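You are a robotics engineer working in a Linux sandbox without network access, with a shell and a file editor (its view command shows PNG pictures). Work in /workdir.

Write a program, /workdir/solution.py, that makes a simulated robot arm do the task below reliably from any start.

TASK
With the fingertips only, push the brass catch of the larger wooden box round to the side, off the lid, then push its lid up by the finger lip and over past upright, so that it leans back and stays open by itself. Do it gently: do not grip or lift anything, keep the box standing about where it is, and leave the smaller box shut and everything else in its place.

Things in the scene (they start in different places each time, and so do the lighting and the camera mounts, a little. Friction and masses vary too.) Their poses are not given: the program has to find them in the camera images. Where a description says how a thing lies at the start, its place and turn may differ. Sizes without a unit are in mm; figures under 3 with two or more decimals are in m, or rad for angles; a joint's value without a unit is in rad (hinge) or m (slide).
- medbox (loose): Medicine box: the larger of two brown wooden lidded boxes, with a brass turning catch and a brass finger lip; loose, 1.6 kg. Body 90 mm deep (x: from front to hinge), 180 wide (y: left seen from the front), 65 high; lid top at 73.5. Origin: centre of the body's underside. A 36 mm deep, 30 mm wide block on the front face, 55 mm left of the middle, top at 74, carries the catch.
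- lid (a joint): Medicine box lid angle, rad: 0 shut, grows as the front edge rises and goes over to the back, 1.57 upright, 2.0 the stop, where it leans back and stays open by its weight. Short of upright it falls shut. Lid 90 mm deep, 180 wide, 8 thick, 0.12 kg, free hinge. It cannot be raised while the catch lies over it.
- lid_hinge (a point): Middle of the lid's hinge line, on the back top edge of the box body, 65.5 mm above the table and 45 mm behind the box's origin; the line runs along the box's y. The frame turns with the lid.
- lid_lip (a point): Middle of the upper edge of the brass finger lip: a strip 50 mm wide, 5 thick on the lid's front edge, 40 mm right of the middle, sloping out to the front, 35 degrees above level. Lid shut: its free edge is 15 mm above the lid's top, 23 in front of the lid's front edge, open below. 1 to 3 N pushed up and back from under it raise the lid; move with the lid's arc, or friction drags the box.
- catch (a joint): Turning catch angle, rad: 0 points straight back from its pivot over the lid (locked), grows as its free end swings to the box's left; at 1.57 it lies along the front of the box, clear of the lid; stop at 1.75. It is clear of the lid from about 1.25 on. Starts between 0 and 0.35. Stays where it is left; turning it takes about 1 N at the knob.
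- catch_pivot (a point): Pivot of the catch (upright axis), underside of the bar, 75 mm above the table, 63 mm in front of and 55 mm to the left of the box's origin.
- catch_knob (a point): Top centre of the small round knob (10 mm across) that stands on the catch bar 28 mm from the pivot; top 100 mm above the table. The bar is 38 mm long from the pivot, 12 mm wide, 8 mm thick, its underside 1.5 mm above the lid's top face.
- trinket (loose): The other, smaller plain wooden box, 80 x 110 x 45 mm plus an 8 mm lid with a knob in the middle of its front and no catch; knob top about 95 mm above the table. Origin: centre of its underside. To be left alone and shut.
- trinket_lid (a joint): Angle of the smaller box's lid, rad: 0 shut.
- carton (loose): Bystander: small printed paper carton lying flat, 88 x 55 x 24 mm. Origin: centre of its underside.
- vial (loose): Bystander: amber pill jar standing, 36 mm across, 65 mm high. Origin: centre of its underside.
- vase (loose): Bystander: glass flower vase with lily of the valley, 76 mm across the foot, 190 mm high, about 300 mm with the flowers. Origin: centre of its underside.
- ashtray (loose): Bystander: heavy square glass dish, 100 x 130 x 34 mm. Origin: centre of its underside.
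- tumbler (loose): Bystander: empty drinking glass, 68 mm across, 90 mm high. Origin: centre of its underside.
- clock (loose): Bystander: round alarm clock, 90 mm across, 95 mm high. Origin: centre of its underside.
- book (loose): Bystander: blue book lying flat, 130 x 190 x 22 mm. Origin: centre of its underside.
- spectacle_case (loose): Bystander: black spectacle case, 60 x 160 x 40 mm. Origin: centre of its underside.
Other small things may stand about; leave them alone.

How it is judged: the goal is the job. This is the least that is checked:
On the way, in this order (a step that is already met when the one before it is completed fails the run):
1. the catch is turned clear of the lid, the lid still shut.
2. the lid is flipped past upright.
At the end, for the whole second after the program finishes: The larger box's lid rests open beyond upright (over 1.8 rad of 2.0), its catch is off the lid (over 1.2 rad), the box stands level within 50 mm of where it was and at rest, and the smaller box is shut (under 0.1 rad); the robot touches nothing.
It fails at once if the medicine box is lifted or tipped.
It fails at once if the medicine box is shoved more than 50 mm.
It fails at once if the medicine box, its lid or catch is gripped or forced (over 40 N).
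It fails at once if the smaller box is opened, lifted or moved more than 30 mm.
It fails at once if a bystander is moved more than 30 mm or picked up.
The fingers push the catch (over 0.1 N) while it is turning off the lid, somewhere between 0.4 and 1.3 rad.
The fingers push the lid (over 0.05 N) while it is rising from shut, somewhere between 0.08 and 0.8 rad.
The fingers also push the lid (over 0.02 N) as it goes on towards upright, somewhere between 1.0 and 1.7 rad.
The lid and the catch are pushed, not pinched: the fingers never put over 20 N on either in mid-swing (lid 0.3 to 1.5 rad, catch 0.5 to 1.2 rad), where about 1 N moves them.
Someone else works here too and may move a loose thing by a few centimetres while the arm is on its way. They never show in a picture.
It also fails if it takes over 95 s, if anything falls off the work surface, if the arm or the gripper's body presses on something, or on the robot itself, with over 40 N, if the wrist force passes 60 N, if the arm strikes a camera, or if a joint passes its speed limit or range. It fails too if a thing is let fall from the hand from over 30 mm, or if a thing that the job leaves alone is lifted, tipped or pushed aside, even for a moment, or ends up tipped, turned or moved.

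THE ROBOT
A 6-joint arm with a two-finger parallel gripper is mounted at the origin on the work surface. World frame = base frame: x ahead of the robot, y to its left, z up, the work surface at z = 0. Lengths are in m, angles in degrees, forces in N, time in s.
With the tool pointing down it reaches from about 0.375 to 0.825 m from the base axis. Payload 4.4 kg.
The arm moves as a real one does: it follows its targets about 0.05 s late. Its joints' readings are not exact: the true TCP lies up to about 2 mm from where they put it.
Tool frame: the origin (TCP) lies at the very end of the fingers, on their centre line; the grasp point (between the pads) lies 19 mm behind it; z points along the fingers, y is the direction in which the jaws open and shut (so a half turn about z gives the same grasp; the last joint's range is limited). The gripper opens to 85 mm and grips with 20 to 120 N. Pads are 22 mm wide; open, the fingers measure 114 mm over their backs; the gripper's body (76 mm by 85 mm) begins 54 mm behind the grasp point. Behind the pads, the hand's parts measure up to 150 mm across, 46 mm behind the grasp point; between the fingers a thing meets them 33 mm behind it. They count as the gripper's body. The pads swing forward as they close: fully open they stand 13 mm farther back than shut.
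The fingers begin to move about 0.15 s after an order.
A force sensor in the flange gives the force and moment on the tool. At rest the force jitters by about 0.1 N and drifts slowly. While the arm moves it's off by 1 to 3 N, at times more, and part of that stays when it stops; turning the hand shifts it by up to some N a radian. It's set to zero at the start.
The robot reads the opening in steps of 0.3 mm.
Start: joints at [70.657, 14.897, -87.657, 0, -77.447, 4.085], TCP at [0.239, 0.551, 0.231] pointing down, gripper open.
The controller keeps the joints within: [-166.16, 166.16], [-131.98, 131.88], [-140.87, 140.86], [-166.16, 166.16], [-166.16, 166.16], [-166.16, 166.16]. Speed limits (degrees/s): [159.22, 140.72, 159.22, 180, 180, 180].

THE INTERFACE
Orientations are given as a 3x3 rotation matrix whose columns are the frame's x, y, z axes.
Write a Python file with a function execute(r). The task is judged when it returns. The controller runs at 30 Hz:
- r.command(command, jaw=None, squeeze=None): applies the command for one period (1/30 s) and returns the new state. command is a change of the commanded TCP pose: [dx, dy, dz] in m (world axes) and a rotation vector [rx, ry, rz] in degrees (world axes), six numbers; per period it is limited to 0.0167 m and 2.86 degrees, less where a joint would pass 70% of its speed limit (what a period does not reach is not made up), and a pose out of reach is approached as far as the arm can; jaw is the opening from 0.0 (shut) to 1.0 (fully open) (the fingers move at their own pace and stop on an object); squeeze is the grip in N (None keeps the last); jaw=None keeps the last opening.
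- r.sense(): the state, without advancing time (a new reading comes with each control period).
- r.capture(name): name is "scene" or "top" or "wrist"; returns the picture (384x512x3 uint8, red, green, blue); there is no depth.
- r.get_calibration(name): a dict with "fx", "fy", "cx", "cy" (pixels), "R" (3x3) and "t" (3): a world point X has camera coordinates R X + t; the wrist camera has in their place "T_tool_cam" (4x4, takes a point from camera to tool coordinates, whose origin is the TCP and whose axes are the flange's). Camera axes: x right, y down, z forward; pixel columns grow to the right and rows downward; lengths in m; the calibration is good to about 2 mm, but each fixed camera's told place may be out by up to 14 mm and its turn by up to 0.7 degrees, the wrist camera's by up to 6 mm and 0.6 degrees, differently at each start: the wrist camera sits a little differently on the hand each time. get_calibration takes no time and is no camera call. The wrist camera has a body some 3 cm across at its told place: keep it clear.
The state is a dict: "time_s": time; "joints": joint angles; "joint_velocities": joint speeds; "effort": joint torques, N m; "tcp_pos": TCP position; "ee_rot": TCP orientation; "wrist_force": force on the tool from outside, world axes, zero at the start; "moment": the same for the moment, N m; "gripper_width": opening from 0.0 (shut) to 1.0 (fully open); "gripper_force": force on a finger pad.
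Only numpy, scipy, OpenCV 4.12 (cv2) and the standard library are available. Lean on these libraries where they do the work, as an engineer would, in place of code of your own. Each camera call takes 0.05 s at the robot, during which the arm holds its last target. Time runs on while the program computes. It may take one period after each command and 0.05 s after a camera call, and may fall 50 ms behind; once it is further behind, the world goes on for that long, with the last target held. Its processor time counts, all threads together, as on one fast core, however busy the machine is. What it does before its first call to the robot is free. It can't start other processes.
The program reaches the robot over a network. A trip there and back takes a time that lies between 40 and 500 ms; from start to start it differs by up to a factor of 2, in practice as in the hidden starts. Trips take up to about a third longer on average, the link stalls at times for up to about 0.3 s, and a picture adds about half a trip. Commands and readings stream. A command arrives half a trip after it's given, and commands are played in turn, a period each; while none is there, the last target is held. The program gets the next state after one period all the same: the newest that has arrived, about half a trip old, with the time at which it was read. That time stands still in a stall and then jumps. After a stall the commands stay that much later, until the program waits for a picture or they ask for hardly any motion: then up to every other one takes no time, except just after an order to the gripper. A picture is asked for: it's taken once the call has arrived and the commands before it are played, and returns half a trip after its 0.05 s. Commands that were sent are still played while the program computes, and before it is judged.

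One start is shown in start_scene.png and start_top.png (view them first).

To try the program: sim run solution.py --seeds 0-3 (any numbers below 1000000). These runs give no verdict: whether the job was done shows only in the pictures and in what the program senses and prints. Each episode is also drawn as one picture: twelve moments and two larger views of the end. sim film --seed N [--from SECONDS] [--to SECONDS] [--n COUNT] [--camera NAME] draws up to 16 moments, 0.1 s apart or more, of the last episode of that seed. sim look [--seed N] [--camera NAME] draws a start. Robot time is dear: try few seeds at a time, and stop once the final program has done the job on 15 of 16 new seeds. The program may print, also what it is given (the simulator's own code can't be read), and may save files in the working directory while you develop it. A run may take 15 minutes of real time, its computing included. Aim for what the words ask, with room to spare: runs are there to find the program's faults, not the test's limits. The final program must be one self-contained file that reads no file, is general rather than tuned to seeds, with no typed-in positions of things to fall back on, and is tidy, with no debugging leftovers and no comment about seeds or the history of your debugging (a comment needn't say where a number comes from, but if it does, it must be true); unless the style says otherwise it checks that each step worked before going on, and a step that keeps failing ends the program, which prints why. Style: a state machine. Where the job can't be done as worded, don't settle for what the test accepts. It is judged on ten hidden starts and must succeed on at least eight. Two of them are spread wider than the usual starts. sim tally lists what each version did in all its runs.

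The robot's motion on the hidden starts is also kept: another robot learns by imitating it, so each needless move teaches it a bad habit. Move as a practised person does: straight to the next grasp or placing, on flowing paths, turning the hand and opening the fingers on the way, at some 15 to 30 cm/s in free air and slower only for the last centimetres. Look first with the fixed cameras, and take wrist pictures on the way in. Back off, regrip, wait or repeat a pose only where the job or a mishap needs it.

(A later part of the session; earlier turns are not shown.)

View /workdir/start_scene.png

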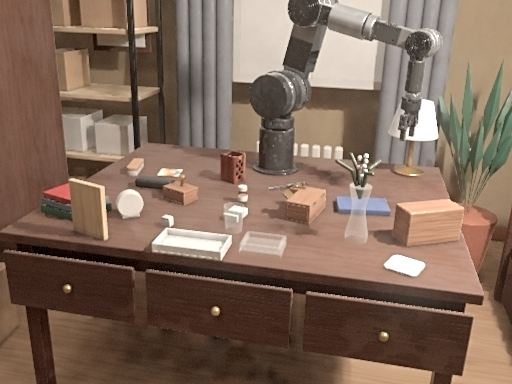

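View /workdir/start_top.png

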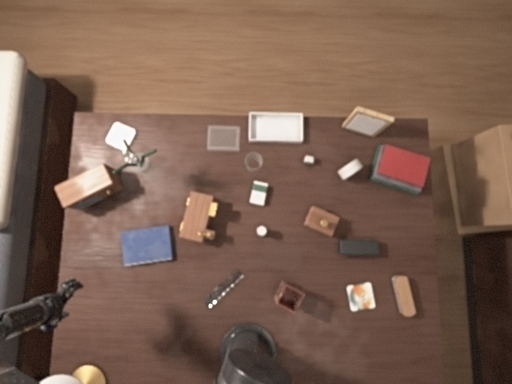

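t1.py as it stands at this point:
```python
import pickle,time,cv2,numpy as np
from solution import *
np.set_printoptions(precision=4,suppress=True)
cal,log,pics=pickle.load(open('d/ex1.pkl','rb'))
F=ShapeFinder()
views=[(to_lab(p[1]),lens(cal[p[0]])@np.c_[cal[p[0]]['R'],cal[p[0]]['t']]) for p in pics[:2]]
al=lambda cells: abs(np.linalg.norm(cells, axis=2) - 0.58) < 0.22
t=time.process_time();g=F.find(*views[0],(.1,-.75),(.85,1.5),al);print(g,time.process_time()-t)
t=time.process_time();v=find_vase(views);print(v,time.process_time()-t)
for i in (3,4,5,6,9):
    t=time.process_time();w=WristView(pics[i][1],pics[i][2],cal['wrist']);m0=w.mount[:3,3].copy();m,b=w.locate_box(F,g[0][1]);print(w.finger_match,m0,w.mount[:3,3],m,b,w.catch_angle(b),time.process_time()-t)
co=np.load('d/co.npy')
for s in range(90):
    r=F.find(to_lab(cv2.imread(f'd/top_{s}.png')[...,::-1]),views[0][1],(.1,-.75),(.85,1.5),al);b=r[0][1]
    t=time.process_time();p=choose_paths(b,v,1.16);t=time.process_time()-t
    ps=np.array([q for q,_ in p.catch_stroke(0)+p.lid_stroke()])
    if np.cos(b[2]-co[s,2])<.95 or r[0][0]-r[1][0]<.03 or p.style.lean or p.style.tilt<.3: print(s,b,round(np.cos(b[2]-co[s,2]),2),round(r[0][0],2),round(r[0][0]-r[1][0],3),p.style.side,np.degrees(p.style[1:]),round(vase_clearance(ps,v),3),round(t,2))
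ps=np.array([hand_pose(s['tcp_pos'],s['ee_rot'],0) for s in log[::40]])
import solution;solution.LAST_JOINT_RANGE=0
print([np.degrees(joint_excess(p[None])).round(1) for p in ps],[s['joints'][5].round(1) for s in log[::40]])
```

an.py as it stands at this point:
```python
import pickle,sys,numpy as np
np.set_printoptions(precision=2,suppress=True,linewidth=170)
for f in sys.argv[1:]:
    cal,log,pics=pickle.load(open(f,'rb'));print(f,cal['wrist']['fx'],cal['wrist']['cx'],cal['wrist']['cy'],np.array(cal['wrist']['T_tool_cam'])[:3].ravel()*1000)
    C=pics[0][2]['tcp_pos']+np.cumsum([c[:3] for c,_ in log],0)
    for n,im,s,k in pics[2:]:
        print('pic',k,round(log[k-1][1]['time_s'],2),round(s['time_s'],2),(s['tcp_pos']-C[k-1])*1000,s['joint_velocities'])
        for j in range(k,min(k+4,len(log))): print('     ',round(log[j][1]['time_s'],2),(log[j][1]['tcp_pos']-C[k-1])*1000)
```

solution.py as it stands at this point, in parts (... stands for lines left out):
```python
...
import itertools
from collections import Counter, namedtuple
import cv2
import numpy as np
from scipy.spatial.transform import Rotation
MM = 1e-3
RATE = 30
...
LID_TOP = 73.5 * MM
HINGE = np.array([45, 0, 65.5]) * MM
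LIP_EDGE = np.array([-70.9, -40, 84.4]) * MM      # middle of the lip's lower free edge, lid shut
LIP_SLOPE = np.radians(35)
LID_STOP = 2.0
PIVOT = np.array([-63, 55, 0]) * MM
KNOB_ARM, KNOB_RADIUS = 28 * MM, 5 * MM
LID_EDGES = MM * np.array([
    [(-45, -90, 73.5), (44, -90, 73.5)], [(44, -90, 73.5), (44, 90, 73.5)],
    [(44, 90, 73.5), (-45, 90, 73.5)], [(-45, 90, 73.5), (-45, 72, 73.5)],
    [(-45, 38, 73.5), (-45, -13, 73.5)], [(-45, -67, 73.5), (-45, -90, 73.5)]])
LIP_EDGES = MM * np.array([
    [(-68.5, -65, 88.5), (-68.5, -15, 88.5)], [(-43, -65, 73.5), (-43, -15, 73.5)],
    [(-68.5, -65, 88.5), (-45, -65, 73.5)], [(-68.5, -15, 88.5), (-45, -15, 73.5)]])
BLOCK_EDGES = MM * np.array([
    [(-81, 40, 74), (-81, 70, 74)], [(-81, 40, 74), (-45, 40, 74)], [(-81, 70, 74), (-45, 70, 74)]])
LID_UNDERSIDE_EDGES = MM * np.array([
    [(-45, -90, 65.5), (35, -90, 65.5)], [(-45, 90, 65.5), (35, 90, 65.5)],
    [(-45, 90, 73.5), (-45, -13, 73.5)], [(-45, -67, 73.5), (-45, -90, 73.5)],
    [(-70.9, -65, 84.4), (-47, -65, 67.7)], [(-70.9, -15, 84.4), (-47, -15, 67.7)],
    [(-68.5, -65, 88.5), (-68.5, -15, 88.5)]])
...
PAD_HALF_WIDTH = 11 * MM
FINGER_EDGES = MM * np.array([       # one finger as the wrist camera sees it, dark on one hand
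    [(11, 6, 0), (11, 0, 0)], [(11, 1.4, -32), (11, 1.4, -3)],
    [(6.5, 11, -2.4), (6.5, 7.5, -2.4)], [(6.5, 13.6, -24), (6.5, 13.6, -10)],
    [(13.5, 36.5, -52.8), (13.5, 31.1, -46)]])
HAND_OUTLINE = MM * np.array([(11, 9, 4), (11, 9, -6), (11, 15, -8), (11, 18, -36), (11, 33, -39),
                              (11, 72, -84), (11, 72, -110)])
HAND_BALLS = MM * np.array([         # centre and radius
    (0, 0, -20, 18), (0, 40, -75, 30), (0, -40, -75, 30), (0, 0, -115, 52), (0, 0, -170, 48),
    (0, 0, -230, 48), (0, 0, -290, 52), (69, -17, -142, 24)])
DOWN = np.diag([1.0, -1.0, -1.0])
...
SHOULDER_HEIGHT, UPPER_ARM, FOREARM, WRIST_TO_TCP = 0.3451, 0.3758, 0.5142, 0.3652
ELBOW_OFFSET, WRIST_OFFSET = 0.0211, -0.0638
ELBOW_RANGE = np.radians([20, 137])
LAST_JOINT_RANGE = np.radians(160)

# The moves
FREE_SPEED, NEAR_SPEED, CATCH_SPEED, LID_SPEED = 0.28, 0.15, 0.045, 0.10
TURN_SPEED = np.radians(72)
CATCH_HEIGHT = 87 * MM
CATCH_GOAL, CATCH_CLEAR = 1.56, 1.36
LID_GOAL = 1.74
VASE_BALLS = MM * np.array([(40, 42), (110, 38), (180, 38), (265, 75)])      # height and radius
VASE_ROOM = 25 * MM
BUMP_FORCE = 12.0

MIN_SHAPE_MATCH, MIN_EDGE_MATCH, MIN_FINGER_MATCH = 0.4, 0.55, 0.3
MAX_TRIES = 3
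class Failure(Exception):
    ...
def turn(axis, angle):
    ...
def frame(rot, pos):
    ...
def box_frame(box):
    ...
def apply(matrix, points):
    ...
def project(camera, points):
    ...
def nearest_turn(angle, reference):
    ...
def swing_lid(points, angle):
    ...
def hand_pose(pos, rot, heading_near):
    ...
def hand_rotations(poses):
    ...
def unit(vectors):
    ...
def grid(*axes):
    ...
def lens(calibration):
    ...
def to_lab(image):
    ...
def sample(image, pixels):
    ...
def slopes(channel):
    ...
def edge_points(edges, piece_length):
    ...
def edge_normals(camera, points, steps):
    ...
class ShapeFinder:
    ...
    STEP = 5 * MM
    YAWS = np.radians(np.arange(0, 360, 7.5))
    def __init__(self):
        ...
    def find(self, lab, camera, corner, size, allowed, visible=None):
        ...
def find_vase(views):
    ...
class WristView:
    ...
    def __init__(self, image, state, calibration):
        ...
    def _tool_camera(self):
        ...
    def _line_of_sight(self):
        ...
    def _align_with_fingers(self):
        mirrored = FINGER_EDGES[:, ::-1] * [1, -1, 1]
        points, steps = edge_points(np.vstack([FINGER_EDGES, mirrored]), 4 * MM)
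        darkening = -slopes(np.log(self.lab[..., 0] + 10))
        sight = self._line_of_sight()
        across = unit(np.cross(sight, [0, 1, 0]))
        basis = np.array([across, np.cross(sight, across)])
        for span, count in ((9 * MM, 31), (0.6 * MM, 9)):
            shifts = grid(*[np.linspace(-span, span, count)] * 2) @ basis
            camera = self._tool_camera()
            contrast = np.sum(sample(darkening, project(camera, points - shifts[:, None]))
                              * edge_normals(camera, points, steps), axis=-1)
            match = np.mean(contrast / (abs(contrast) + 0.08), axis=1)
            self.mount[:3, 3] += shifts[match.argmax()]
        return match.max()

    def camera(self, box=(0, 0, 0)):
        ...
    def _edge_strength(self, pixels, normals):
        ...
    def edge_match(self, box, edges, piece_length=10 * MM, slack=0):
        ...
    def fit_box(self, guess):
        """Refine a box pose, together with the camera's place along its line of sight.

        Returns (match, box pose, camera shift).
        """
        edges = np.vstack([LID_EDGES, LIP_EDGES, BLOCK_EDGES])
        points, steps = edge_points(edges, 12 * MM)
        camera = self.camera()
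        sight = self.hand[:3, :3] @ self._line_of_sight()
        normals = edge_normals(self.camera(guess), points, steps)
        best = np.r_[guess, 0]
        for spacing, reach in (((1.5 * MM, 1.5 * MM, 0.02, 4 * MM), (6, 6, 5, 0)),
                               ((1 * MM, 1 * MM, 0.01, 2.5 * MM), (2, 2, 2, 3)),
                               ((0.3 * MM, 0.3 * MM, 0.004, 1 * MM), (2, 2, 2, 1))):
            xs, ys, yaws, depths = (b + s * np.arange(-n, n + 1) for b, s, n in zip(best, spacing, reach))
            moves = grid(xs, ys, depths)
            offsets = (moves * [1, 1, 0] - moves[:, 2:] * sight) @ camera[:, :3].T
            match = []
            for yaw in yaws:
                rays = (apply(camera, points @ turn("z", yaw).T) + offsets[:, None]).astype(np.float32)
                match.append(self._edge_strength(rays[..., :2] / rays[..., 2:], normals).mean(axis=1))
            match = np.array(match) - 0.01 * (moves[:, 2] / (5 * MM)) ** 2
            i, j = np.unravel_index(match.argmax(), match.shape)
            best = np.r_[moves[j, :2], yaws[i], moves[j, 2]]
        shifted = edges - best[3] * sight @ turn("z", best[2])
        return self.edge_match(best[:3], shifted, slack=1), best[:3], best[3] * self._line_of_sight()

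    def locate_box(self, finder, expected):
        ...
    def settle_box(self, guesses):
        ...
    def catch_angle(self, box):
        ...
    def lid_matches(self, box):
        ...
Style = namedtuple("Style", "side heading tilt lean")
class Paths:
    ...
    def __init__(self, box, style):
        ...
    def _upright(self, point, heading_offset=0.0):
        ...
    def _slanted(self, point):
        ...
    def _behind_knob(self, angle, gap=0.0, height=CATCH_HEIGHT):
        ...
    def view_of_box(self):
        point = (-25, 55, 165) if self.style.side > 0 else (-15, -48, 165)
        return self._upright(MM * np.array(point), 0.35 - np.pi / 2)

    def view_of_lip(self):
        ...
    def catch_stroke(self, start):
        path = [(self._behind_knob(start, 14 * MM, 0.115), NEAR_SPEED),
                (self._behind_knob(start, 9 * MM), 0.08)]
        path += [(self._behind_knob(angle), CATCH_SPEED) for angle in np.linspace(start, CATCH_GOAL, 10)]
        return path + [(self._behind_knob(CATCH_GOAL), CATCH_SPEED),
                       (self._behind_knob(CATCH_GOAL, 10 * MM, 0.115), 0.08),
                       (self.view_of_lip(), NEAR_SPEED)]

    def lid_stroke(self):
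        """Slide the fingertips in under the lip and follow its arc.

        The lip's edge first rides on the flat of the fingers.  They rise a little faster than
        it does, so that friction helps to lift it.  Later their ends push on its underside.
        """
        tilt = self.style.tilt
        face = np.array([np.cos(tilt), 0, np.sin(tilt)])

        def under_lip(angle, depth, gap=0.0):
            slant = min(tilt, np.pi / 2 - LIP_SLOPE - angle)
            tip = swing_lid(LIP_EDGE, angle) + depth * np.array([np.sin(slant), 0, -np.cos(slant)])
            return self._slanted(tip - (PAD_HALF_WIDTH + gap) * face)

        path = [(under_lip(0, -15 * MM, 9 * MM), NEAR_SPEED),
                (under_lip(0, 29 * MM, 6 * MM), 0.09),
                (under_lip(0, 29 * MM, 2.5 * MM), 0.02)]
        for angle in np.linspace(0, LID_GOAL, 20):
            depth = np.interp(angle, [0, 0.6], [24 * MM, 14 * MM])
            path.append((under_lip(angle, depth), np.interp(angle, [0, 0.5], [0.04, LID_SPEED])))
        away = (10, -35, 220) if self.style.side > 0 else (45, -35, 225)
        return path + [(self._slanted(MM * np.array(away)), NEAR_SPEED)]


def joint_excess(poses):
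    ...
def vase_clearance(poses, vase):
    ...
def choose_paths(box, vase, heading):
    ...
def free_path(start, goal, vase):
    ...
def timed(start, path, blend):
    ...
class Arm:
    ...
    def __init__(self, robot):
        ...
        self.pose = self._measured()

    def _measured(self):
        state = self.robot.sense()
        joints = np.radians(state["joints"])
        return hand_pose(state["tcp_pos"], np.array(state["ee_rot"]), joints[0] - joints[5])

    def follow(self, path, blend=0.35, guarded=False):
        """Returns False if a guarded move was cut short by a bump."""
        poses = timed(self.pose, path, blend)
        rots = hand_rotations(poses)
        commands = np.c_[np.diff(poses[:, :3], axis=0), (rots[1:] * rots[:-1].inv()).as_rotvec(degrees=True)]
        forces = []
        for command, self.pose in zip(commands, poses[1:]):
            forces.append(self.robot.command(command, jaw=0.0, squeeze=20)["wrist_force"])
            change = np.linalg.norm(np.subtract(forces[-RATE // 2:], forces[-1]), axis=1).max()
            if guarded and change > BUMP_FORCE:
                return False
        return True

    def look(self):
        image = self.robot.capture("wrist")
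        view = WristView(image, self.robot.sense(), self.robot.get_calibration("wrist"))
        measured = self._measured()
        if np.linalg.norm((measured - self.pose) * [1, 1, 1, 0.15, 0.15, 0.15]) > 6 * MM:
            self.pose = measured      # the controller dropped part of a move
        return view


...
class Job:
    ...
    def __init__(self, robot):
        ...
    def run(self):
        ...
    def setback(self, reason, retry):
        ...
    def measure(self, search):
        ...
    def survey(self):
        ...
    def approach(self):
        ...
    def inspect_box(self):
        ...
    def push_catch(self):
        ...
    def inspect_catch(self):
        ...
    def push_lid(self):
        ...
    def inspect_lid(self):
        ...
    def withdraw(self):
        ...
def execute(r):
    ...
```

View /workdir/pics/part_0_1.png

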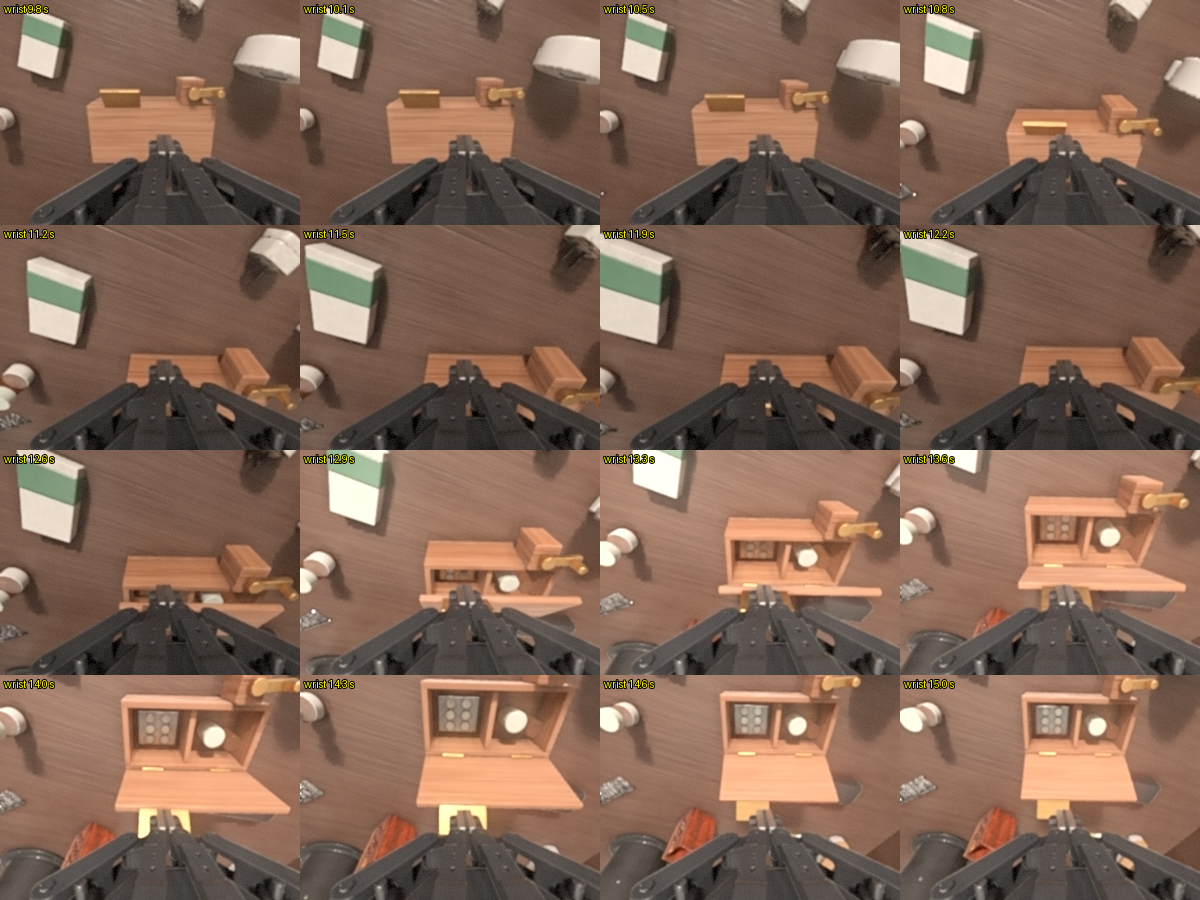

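```bash
cd /workdir; python3 - <<'E'
s=open('solution.py').read()
def rep(a,b):
    global s
    assert s.count(a)==1,a
    s=s.replace(a,b)
rep("""        darkening = -slopes(np.log(self.lab[..., 0] + 10))
""","""        darkening = -slopes(np.log(self.lab[..., 0] + 10)) / 0.08
        greying = -slopes(self.lab[..., 1] + self.lab[..., 2]) / 2
""")
rep("""            contrast = np.sum(sample(darkening, project(camera, points - shifts[:, None]))
                              * edge_normals(camera, points, steps), axis=-1)
            match = np.mean(contrast / (abs(contrast) + 0.08), axis=1)
""","""            pixels, normals = project(camera, points - shifts[:, None]), edge_normals(camera, points, steps)
            contrast = np.array([np.sum(sample(cue, pixels) * normals, axis=-1) for cue in (darkening, greying)])
            match = np.mean(np.maximum(contrast / (abs(contrast) + 1), -0.1), axis=(0, 2))
""")
rep("""        edges = np.vstack([LID_EDGES, LIP_EDGES, BLOCK_EDGES])
        points, steps = edge_points(edges, 12 * MM)
""","""        edges = np.vstack([LID_EDGES, LIP_EDGES, BLOCK_EDGES])
        points, steps = edge_points(edges, 15 * MM)
""")
rep("""(((1.5 * MM, 1.5 * MM, 0.02, 4 * MM), (6, 6, 5, 0)),
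                               ((1 * MM, 1 * MM, 0.01, 2.5 * MM), (2, 2, 2, 3)),""","""(((1.6 * MM, 1.6 * MM, 0.025, 4 * MM), (6, 6, 4, 2)),
                               ((0.8 * MM, 0.8 * MM, 0.01, 2 * MM), (2, 2, 2, 2)),""")
rep("""under_lip(0, -15 * MM, 9 * MM), NEAR_SPEED),
                (under_lip(0, 29 * MM, 6 * MM), 0.09),
                (under_lip(0, 29 * MM, 2.5 * MM), 0.02)]""","""under_lip(0, -20 * MM, 15 * MM), NEAR_SPEED),
                (under_lip(0, 5 * MM, 12 * MM), 0.09),
                (under_lip(0, 31 * MM, 7 * MM), 0.07),
                (under_lip(0, 31 * MM, 2.5 * MM), 0.02)]""")
rep("[24 * MM, 14 * MM]","[26 * MM, 17 * MM]")
rep("""14 * MM, 0.115), NEAR_SPEED),
                (self._behind_knob(start, 9 * MM), 0.08)]""","""18 * MM, 0.118), NEAR_SPEED),
                (self._behind_knob(start, 12 * MM), 0.07)]""")
rep("(-25, 55, 165) if self.style.side > 0 else (-15, -48, 165)","(-25, 60, 178) if self.style.side > 0 else (-15, -42, 178)")
rep("blend=0.35","blend=0.45")
rep("1.56, 1.36","1.58, 1.36")
open('solution.py','w').write(s)
E
python3 ov.py d/r_*.pkl; python3 t1.py | head -7
cat > qs.py <<'E'
from solution import *
np.set_printoptions(precision=0,suppress=True,linewidth=170)
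lip=np.array([[-70.9,0,84.4],[-68,0,88.5],[-43,0,71],[-45.9,0,66.9]])*MM
lid=np.array([[-45,0,65.5],[-45,0,73.5],[45,0,73.5],[45,0,65.5]])*MM
TH=np.arange(0,2,.004);LP=[[np.float32(swing_lid(q,a)[:,[0,2]]*1000) for q in(lip,lid)] for a in TH]
for tilt in(20,10):
  p=Paths(np.zeros(3),Style(1,0,np.radians(tilt),0));P=timed(p.view_of_lip(),p.lid_stroke(),.45);R=hand_rotations(P).as_matrix();print(tilt,len(P)/30,P[:,2].min())
  for ex,ez in itertools.product((-6,-3,0,3,6),(-4,0,4)):
    k=0;first=None;mind=99;mins=99;jump=0
    for q,r in zip(P,R):
        F=np.float32((np.array([[11,0,0],[-11,0,0],[-11,0,-60],[11,0,-60]])@r.T+q[:3]*1000+[ex,0,ez])[:,[0,2]])
        hit=lambda k:any(cv2.intersectConvexConvex(F,z)[0]>1e-3 for z in LP[k])
        k0=k
        while k<len(TH)-1 and hit(k):k+=1
        if k>k0:
            d=np.linalg.norm(F[0]-LP[k][0][0]);mind=min(mind,d);jump=max(jump,(k-k0)*.004)
            if first is None:first=(d,q[2]*1000)
        elif 0<k<370 and not hit(0) and not hit(max(0,k-30)): print('lost');break
    print('  ',ex,ez,np.array(first),round(mind),round(TH[k],2),round(jump,2))
E
python3 qs.py
```

```text
d/r_1799220343817.pkl [ 0.54   -0.22    3.4034]
   [ 0.5558 -0.2427  3.4654] 0.67 0.51 -0.03 [3.7396 3.4927 0.0279] [0.12 0.7 ]
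   [ 0.555  -0.2368  3.4754] 0.59 0.45 1.65 [ 7.0786  3.1219 -7.2525] [0.   0.64]
   lid [0.75 0.51] 0.42
d/r_1799220357225.pkl [0.525  0.175  1.4399]
   [0.5174 0.175  1.5089] 0.76 0.63 0.22 [ 4.6024 -2.6602  1.1095] [0.16 0.78]
   [0.5121 0.1742 1.5189] 0.74 0.4 1.45 [ 5.2928 -2.6345  0.3026] [0.2  0.77]
   [0.5161 0.1758 1.5189] 0.75 0.59 1.52 [ 4.8646 -2.7855  0.1454] [0.19 0.77]
   [0.5121 0.1742 1.5149] 0.74 0.41 1.47 [ 5.2928 -2.6345  0.3026] [0.21 0.77]
   [0.5161 0.1758 1.5189] 0.75 0.58 1.4 [ 4.8646 -2.7855  0.1454] [0.2  0.77]
   lid [0.13 0.66] 0.41
[(np.float32(0.74536717), array([0.525 , 0.175 , 1.4399])), (np.float32(0.643766), array([0.52  , 0.16  , 4.4506]))] 0.306563975
[0.69 0.4 ] 0.012651149999999944
0.606522797408639 [ 0.0734 -0.0194 -0.14  ] [ 0.0734 -0.0194 -0.14  ] 0.7606674830118815 [0.5161 0.1745 1.5069] 0.32499999999999996 0.2934102329999999
0.673990531562664 [ 0.0733 -0.0194 -0.1401] [ 0.0721 -0.019  -0.1374] 0.7864036560058594 [0.5168 0.1742 1.5089] 1.5999999999999996 0.28768397
0.6730406026937882 [ 0.0733 -0.0192 -0.1401] [ 0.0737 -0.0193 -0.141 ] 0.7570067665793679 [0.5166 0.1716 1.5049] -0.1 0.3017606309999996
0.6510337295750643 [ 0.0738 -0.0195 -0.1399] [ 0.0738 -0.0195 -0.1399] 0.4478752866704413 [0.5184 0.1507 4.7683] 0.47499999999999987 0.2831867419999998
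0.4490661600873267 [ 0.0731 -0.0195 -0.1401] [ 0.0727 -0.0194 -0.1392] 0.7754012127311862 [0.516  0.1737 1.5059] 1.4249999999999996 0.28861857199999985
20 4.7 0.050307035587684325
   -6 -4 [16. 71.] 16 1.62 0.04
   -6 0 [14. 69.] 13 1.6 0.04
   -6 4 [13. 66.] 10 1.57 0.03
   -3 -4 [21. 66.] 18 1.65 0.04
   -3 0 [20. 62.] 15 1.62 0.04
   -3 4 [19. 61.] 12 1.6 0.03
   0 -4 [28. 61.] 20 1.68 0.04
   0 0 [26. 57.] 16 1.65 0.04
   0 4 [25. 55.] 11 1.62 0.03
   3 -4 [33. 55.] 19 1.7 0.04
   3 0 [31. 52.] 15 1.68 0.04
   3 4 [28. 51.] 10 1.65 0.03
   6 -4 [37. 51.] 19 1.73 0.04
   6 0 [33. 50.] 14 1.7 0.04
   6 4 [28. 51.] 10 1.67 0.03
10 4.7 0.05157036207756033
   -6 -4 [12. 76.] 12 1.62 0.04
   -6 0 [10. 74.] 10 1.6 0.04
   -6 4 [ 7. 72.] 7 1.57 0.04
   -3 -4 [20. 68.] 19 1.65 0.04
   -3 0 [17. 66.] 15 1.62 0.04
   -3 4 [15. 64.] 11 1.6 0.03
   0 -4 [28. 60.] 20 1.68 0.04
   0 0 [26. 58.] 14 1.65 0.04
   0 4 [23. 57.] 11 1.62 0.03
   3 -4 [34. 53.] 20 1.7 0.04
   3 0 [31. 53.] 15 1.68 0.04
   3 4 [28. 52.] 11 1.65 0.03
   6 -4 [37. 52.] 19 1.73 0.04
   6 0 [33. 52.] 14 1.7 0.04
   6 4 [26. 53.] 10 1.67 0.03
```

```bash
cd /workdir; sed -i 's/^LID_GOAL = 1.74/LID_GOAL = 1.87/' solution.py; cat > z.py <<'E'
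import pickle
from solution import *
cal,log,pics=pickle.load(open('d/r_1799220343817.pkl','rb'));p=pics[3];out=[]
for b in (None,np.array([.5558,-.2427,3.4654])):
    w=WristView(p[1],p[2],cal['wrist'])
    if b is None: m,b=w.settle_box([np.array([.5558,-.2427,3.4654])])
    im=cv2.resize(p[1][...,::-1],None,fx=4,fy=4,interpolation=cv2.INTER_CUBIC)
    for u in project(w.camera(b),edge_points(np.vstack([LID_EDGES,LIP_EDGES,BLOCK_EDGES]),.012)[0]): cv2.circle(im,tuple(np.int32((u+.5)*4)),2,(255,0,0),-1)
    out.append(im[480:1180,480:1600])
cv2.imwrite('d/m.png',np.vstack(out))
E
python3 z.py
```

View /workdir/d/m.png

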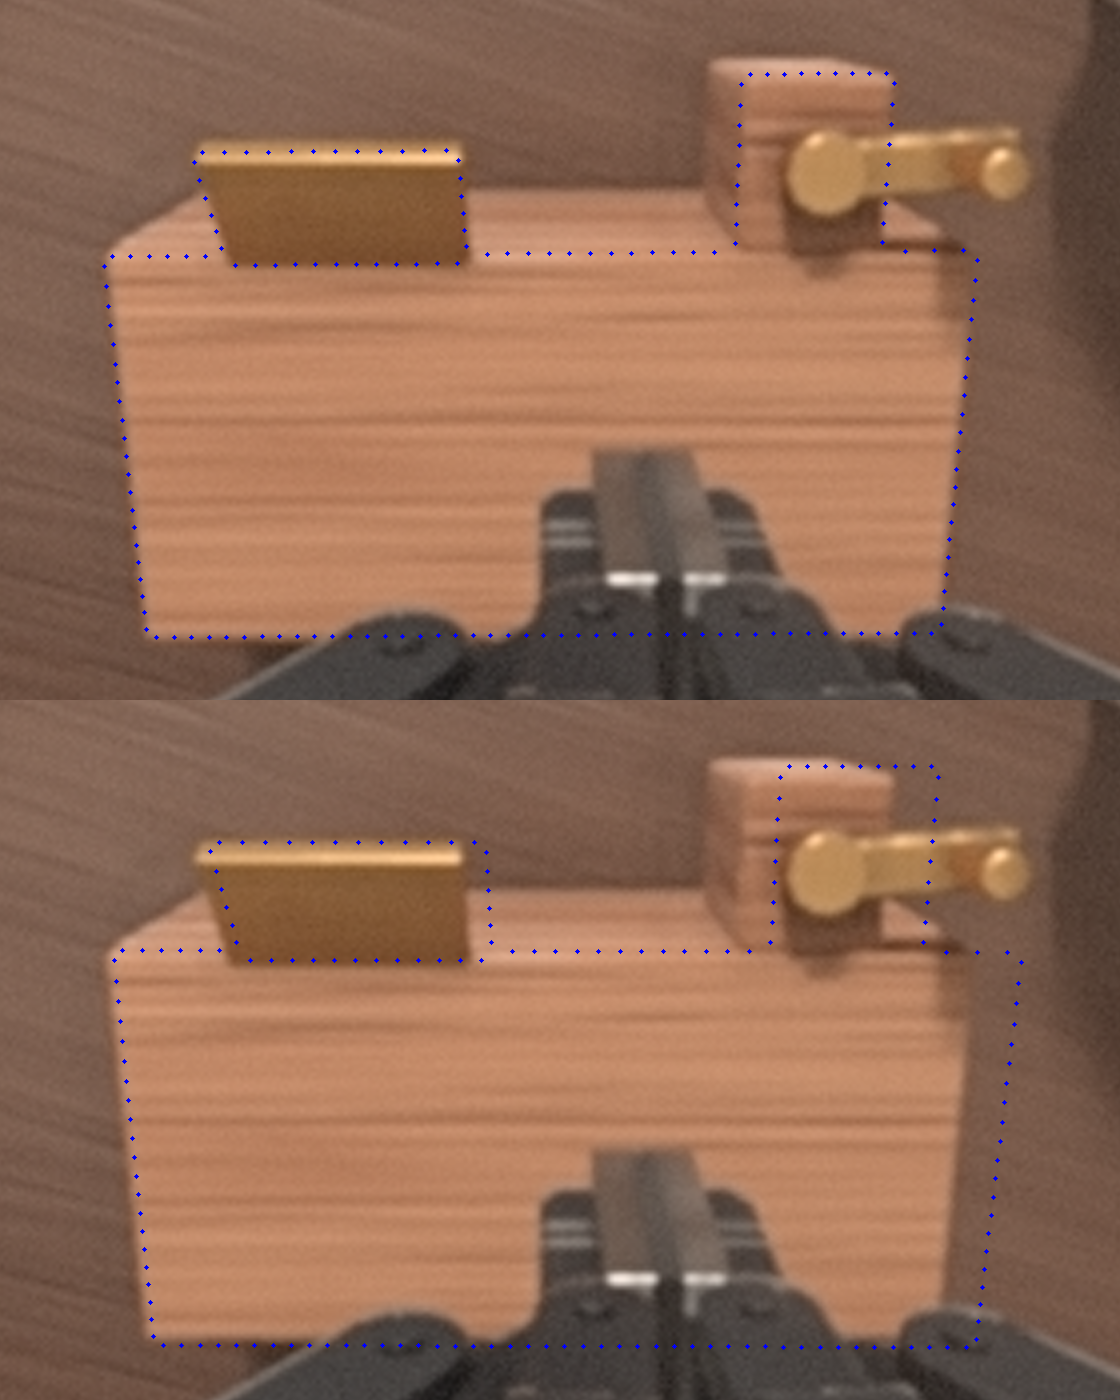

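```bash
cd /workdir; python3 - <<'E'
s=open('solution.py').read()
s=s.replace('''    def look(self):
''','''    def look(self):
        for _ in range(round(SETTLE_TIME * RATE)):
            self.robot.command(np.zeros(6))
''').replace("TURN_SPEED = np.radians(72)\n","TURN_SPEED = np.radians(72)\nSETTLE_TIME = 0.25\n")
open('solution.py','w').write(s)
E
cat solution.py rec.txt | sed 's/^SETTLE_TIME = .*/SETTLE_TIME = 1.3/' > dev.py; sim run dev.py --seeds 0-1; F=$(ls d/r_*.pkl | tail -2); python3 ov.py $F
cat > an.py <<'E'
import pickle,sys,numpy as np
np.set_printoptions(precision=1,suppress=True,linewidth=170)
for f in sys.argv[1:]:
    cal,log,pics=pickle.load(open(f,'rb'));print(f)
    C=pics[0][2]['tcp_pos']+np.cumsum([c[:3] for c,_ in log],0)
    for n,im,s,k in pics[2:4]:
        print('pic',k,round(s['time_s'],2),(s['tcp_pos']-C[k-1])*1000)
        for j in range(k-33,k,2): print('     ',round((j-k+39)/30,2),round(log[j][1]['time_s'],2),(log[j][1]['tcp_pos']-C[k-1])*1000)
E
python3 an.py $F
```

View /workdir/d/m.png

```text
seed 0: ran (19.65 s, 0.35 s of it while the program computed)
  peaks (forces smoothed over 0.04 s; joint_speed as a share of its limit): {'wrist_N': 2.9, 'joint_speed': 0.38}
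  printed:
    box near [0.525 0.175 1.44 ], flowers near [0.69 0.4 ]
    box at [0.5162 0.1747 1.5089], edge match 0.76, finger match 0.61, catch at 0.32
    box at [0.5125 0.1747 1.5129], edge match 0.74, finger match 0.41, catch at 1.52
    lid match: open 0.69, shut 0.51
    done: the catch is aside and the lid stands open
    d/r_1799220541912.pkl
seed 1: ran (21.33 s, 0.53 s of it while the program computed)
  peaks (forces smoothed over 0.04 s; joint_speed as a share of its limit): {'wrist_N': 4.39, 'joint_speed': 0.37}
  printed:
    box near [ 0.54  -0.22   3.403], flowers near [0.63 0.41]
    box at [ 0.5558 -0.2424  3.4684], edge match 0.67, finger match 0.51, catch at -0.00
    box at [ 0.5561 -0.24    3.4784], edge match 0.60, finger match 0.47, catch at 1.67
    lid match: open 0.75, shut 0.52
    done: the catch is aside and the lid stands open
    d/r_1799220548296.pkl
seed 0 drawn, picture: /workdir/pics/film_5_0.png
seed 1 drawn, picture: /workdir/pics/film_5_1.png
2 run
d/r_1799220541912.pkl [0.525  0.175  1.4399]
   [0.5162 0.1747 1.5089] 0.76 0.61 0.32 [ 4.6024 -2.6602  1.1095] [0.19 0.78]
   [0.5125 0.1747 1.5129] 0.74 0.41 1.52 [ 4.7483 -2.5101  1.1514] [0.14 0.77]
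   lid [0.69 0.51] 0.34
d/r_1799220548296.pkl [ 0.54   -0.22    3.4034]
   [ 0.5558 -0.2424  3.4684] 0.67 0.51 -0.0 [ 3.606   3.6428 -0.0444] [0.14 0.69]
   [ 0.5561 -0.24    3.4784] 0.6 0.47 1.67 [ 4.1495  3.709  -0.9163] [0.01 0.63]
   lid [0.75 0.52] 0.44
d/r_1799220541912.pkl
pic 105 5.58 [0.4 0.6 0.7]
      0.2 3.83 [-7.4  4.3  2. ]
      0.27 3.88 [-5.1 -0.1  0.1]
      0.33 3.96 [-2.7 -1.5 -0.5]
      0.4 4.03 [-1.3 -0.9 -0.1]
      0.47 4.08 [-0.5 -0.6  0.4]
      0.53 4.15 [-0.1 -0.4  0.7]
      0.6 4.22 [-0.1 -0.4  0.7]
      0.67 4.28 [-0.  -0.4  0.7]
      0.73 4.33 [-0.  -0.4  0.7]
      0.8 4.42 [-0.  -0.4  0.7]
      0.87 4.49 [ 0.  -0.4  0.7]
      0.93 4.56 [ 0.  -0.4  0.7]
      1.0 4.62 [ 0.  -0.4  0.7]
      1.07 4.67 [-0.  -0.2  0.7]
      1.13 4.75 [0.2 0.2 1. ]
      1.2 4.83 [0.6 0.6 1.4]
      1.27 4.89 [0.6 0.7 1.2]
pic 252 11.29 [0.2 0.5 0.8]
      0.2 9.54 [-3.6  5.4  1. ]
      0.27 9.61 [0.6 2.6 2.3]
      0.33 9.66 [2.  1.3 2.2]
      0.4 9.74 [1.8 0.5 1.3]
      0.47 9.8 [1.8 0.5 1.4]
      0.53 9.87 [1.8 0.5 1.4]
      0.6 9.93 [1.8 0.5 1.4]
      0.67 9.99 [1.8 0.5 1.4]
      0.73 10.06 [1.8 0.5 1.4]
      0.8 10.13 [1.8 0.5 1.4]
      0.87 10.2 [1.8 0.4 1.4]
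      0.93 10.28 [1.8 0.4 1.4]
      1.0 10.33 [1.4 0.4 1. ]
      1.07 10.41 [0.6 0.1 0.4]
      1.13 10.47 [0.2 0.  0.1]
      1.2 10.53 [0.1 0.  0.2]
      1.27 10.58 [0.2 0.  0.4]
d/r_1799220548296.pkl
pic 141 6.68 [-0.1  0.1  0.7]
      0.2 4.96 [-3.9  3.4 -1. ]
      0.27 5.03 [-1.6  0.7 -1.3]
      0.33 5.09 [-0.5  0.3 -0.9]
      0.4 5.16 [-0.5  0.3 -0.9]
      0.47 5.22 [-0.5  0.3 -0.9]
      0.53 5.27 [-0.5  0.3 -0.9]
      0.6 5.35 [-0.5  0.3 -0.9]
      0.67 5.41 [-0.5  0.3 -0.9]
      0.73 5.49 [-0.7  0.3 -0.7]
      0.8 5.56 [-0.3  0.2 -0.1]
      0.87 5.62 [0.1 0.1 0.4]
      0.93 5.68 [0.4 0.1 0.5]
      1.0 5.75 [0.4 0.1 0.6]
      1.07 5.83 [0.4 0.1 0.6]
      1.13 5.88 [0.4 0.1 0.6]
      1.2 5.96 [0.4 0.1 0.6]
      1.27 6.03 [-0.1  0.2  0.6]
pic 301 12.82 [-0.2  1.2 -0.6]
      0.2 11.13 [ 1.1 -4.4  3.8]
      0.27 11.2 [ 0.5 -1.2  5.2]
      0.33 11.27 [ 0.5 -0.3  5. ]
      0.4 11.32 [ 0.3 -0.2  4.1]
      0.47 11.4 [-0.3  0.   2.1]
      0.53 11.45 [-0.7  0.2  0.7]
      0.6 11.53 [-1.2  0.3 -1.1]
      0.67 11.6 [-1.4  0.4 -1.7]
      0.73 11.66 [-1.4  0.4 -1.7]
      0.8 11.73 [-1.4  0.4 -1.7]
      0.87 11.78 [-1.4  0.4 -1.7]
      0.93 11.85 [-1.4  0.4 -1.7]
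      1.0 11.93 [-1.4  0.4 -1.7]
      1.07 12.0 [-1.4  0.4 -1.7]
      1.13 12.06 [-1.4  0.4 -1.7]
      1.2 12.12 [-1.4  0.4 -1.7]
      1.27 12.19 [-1.4  0.4 -1.7]
```

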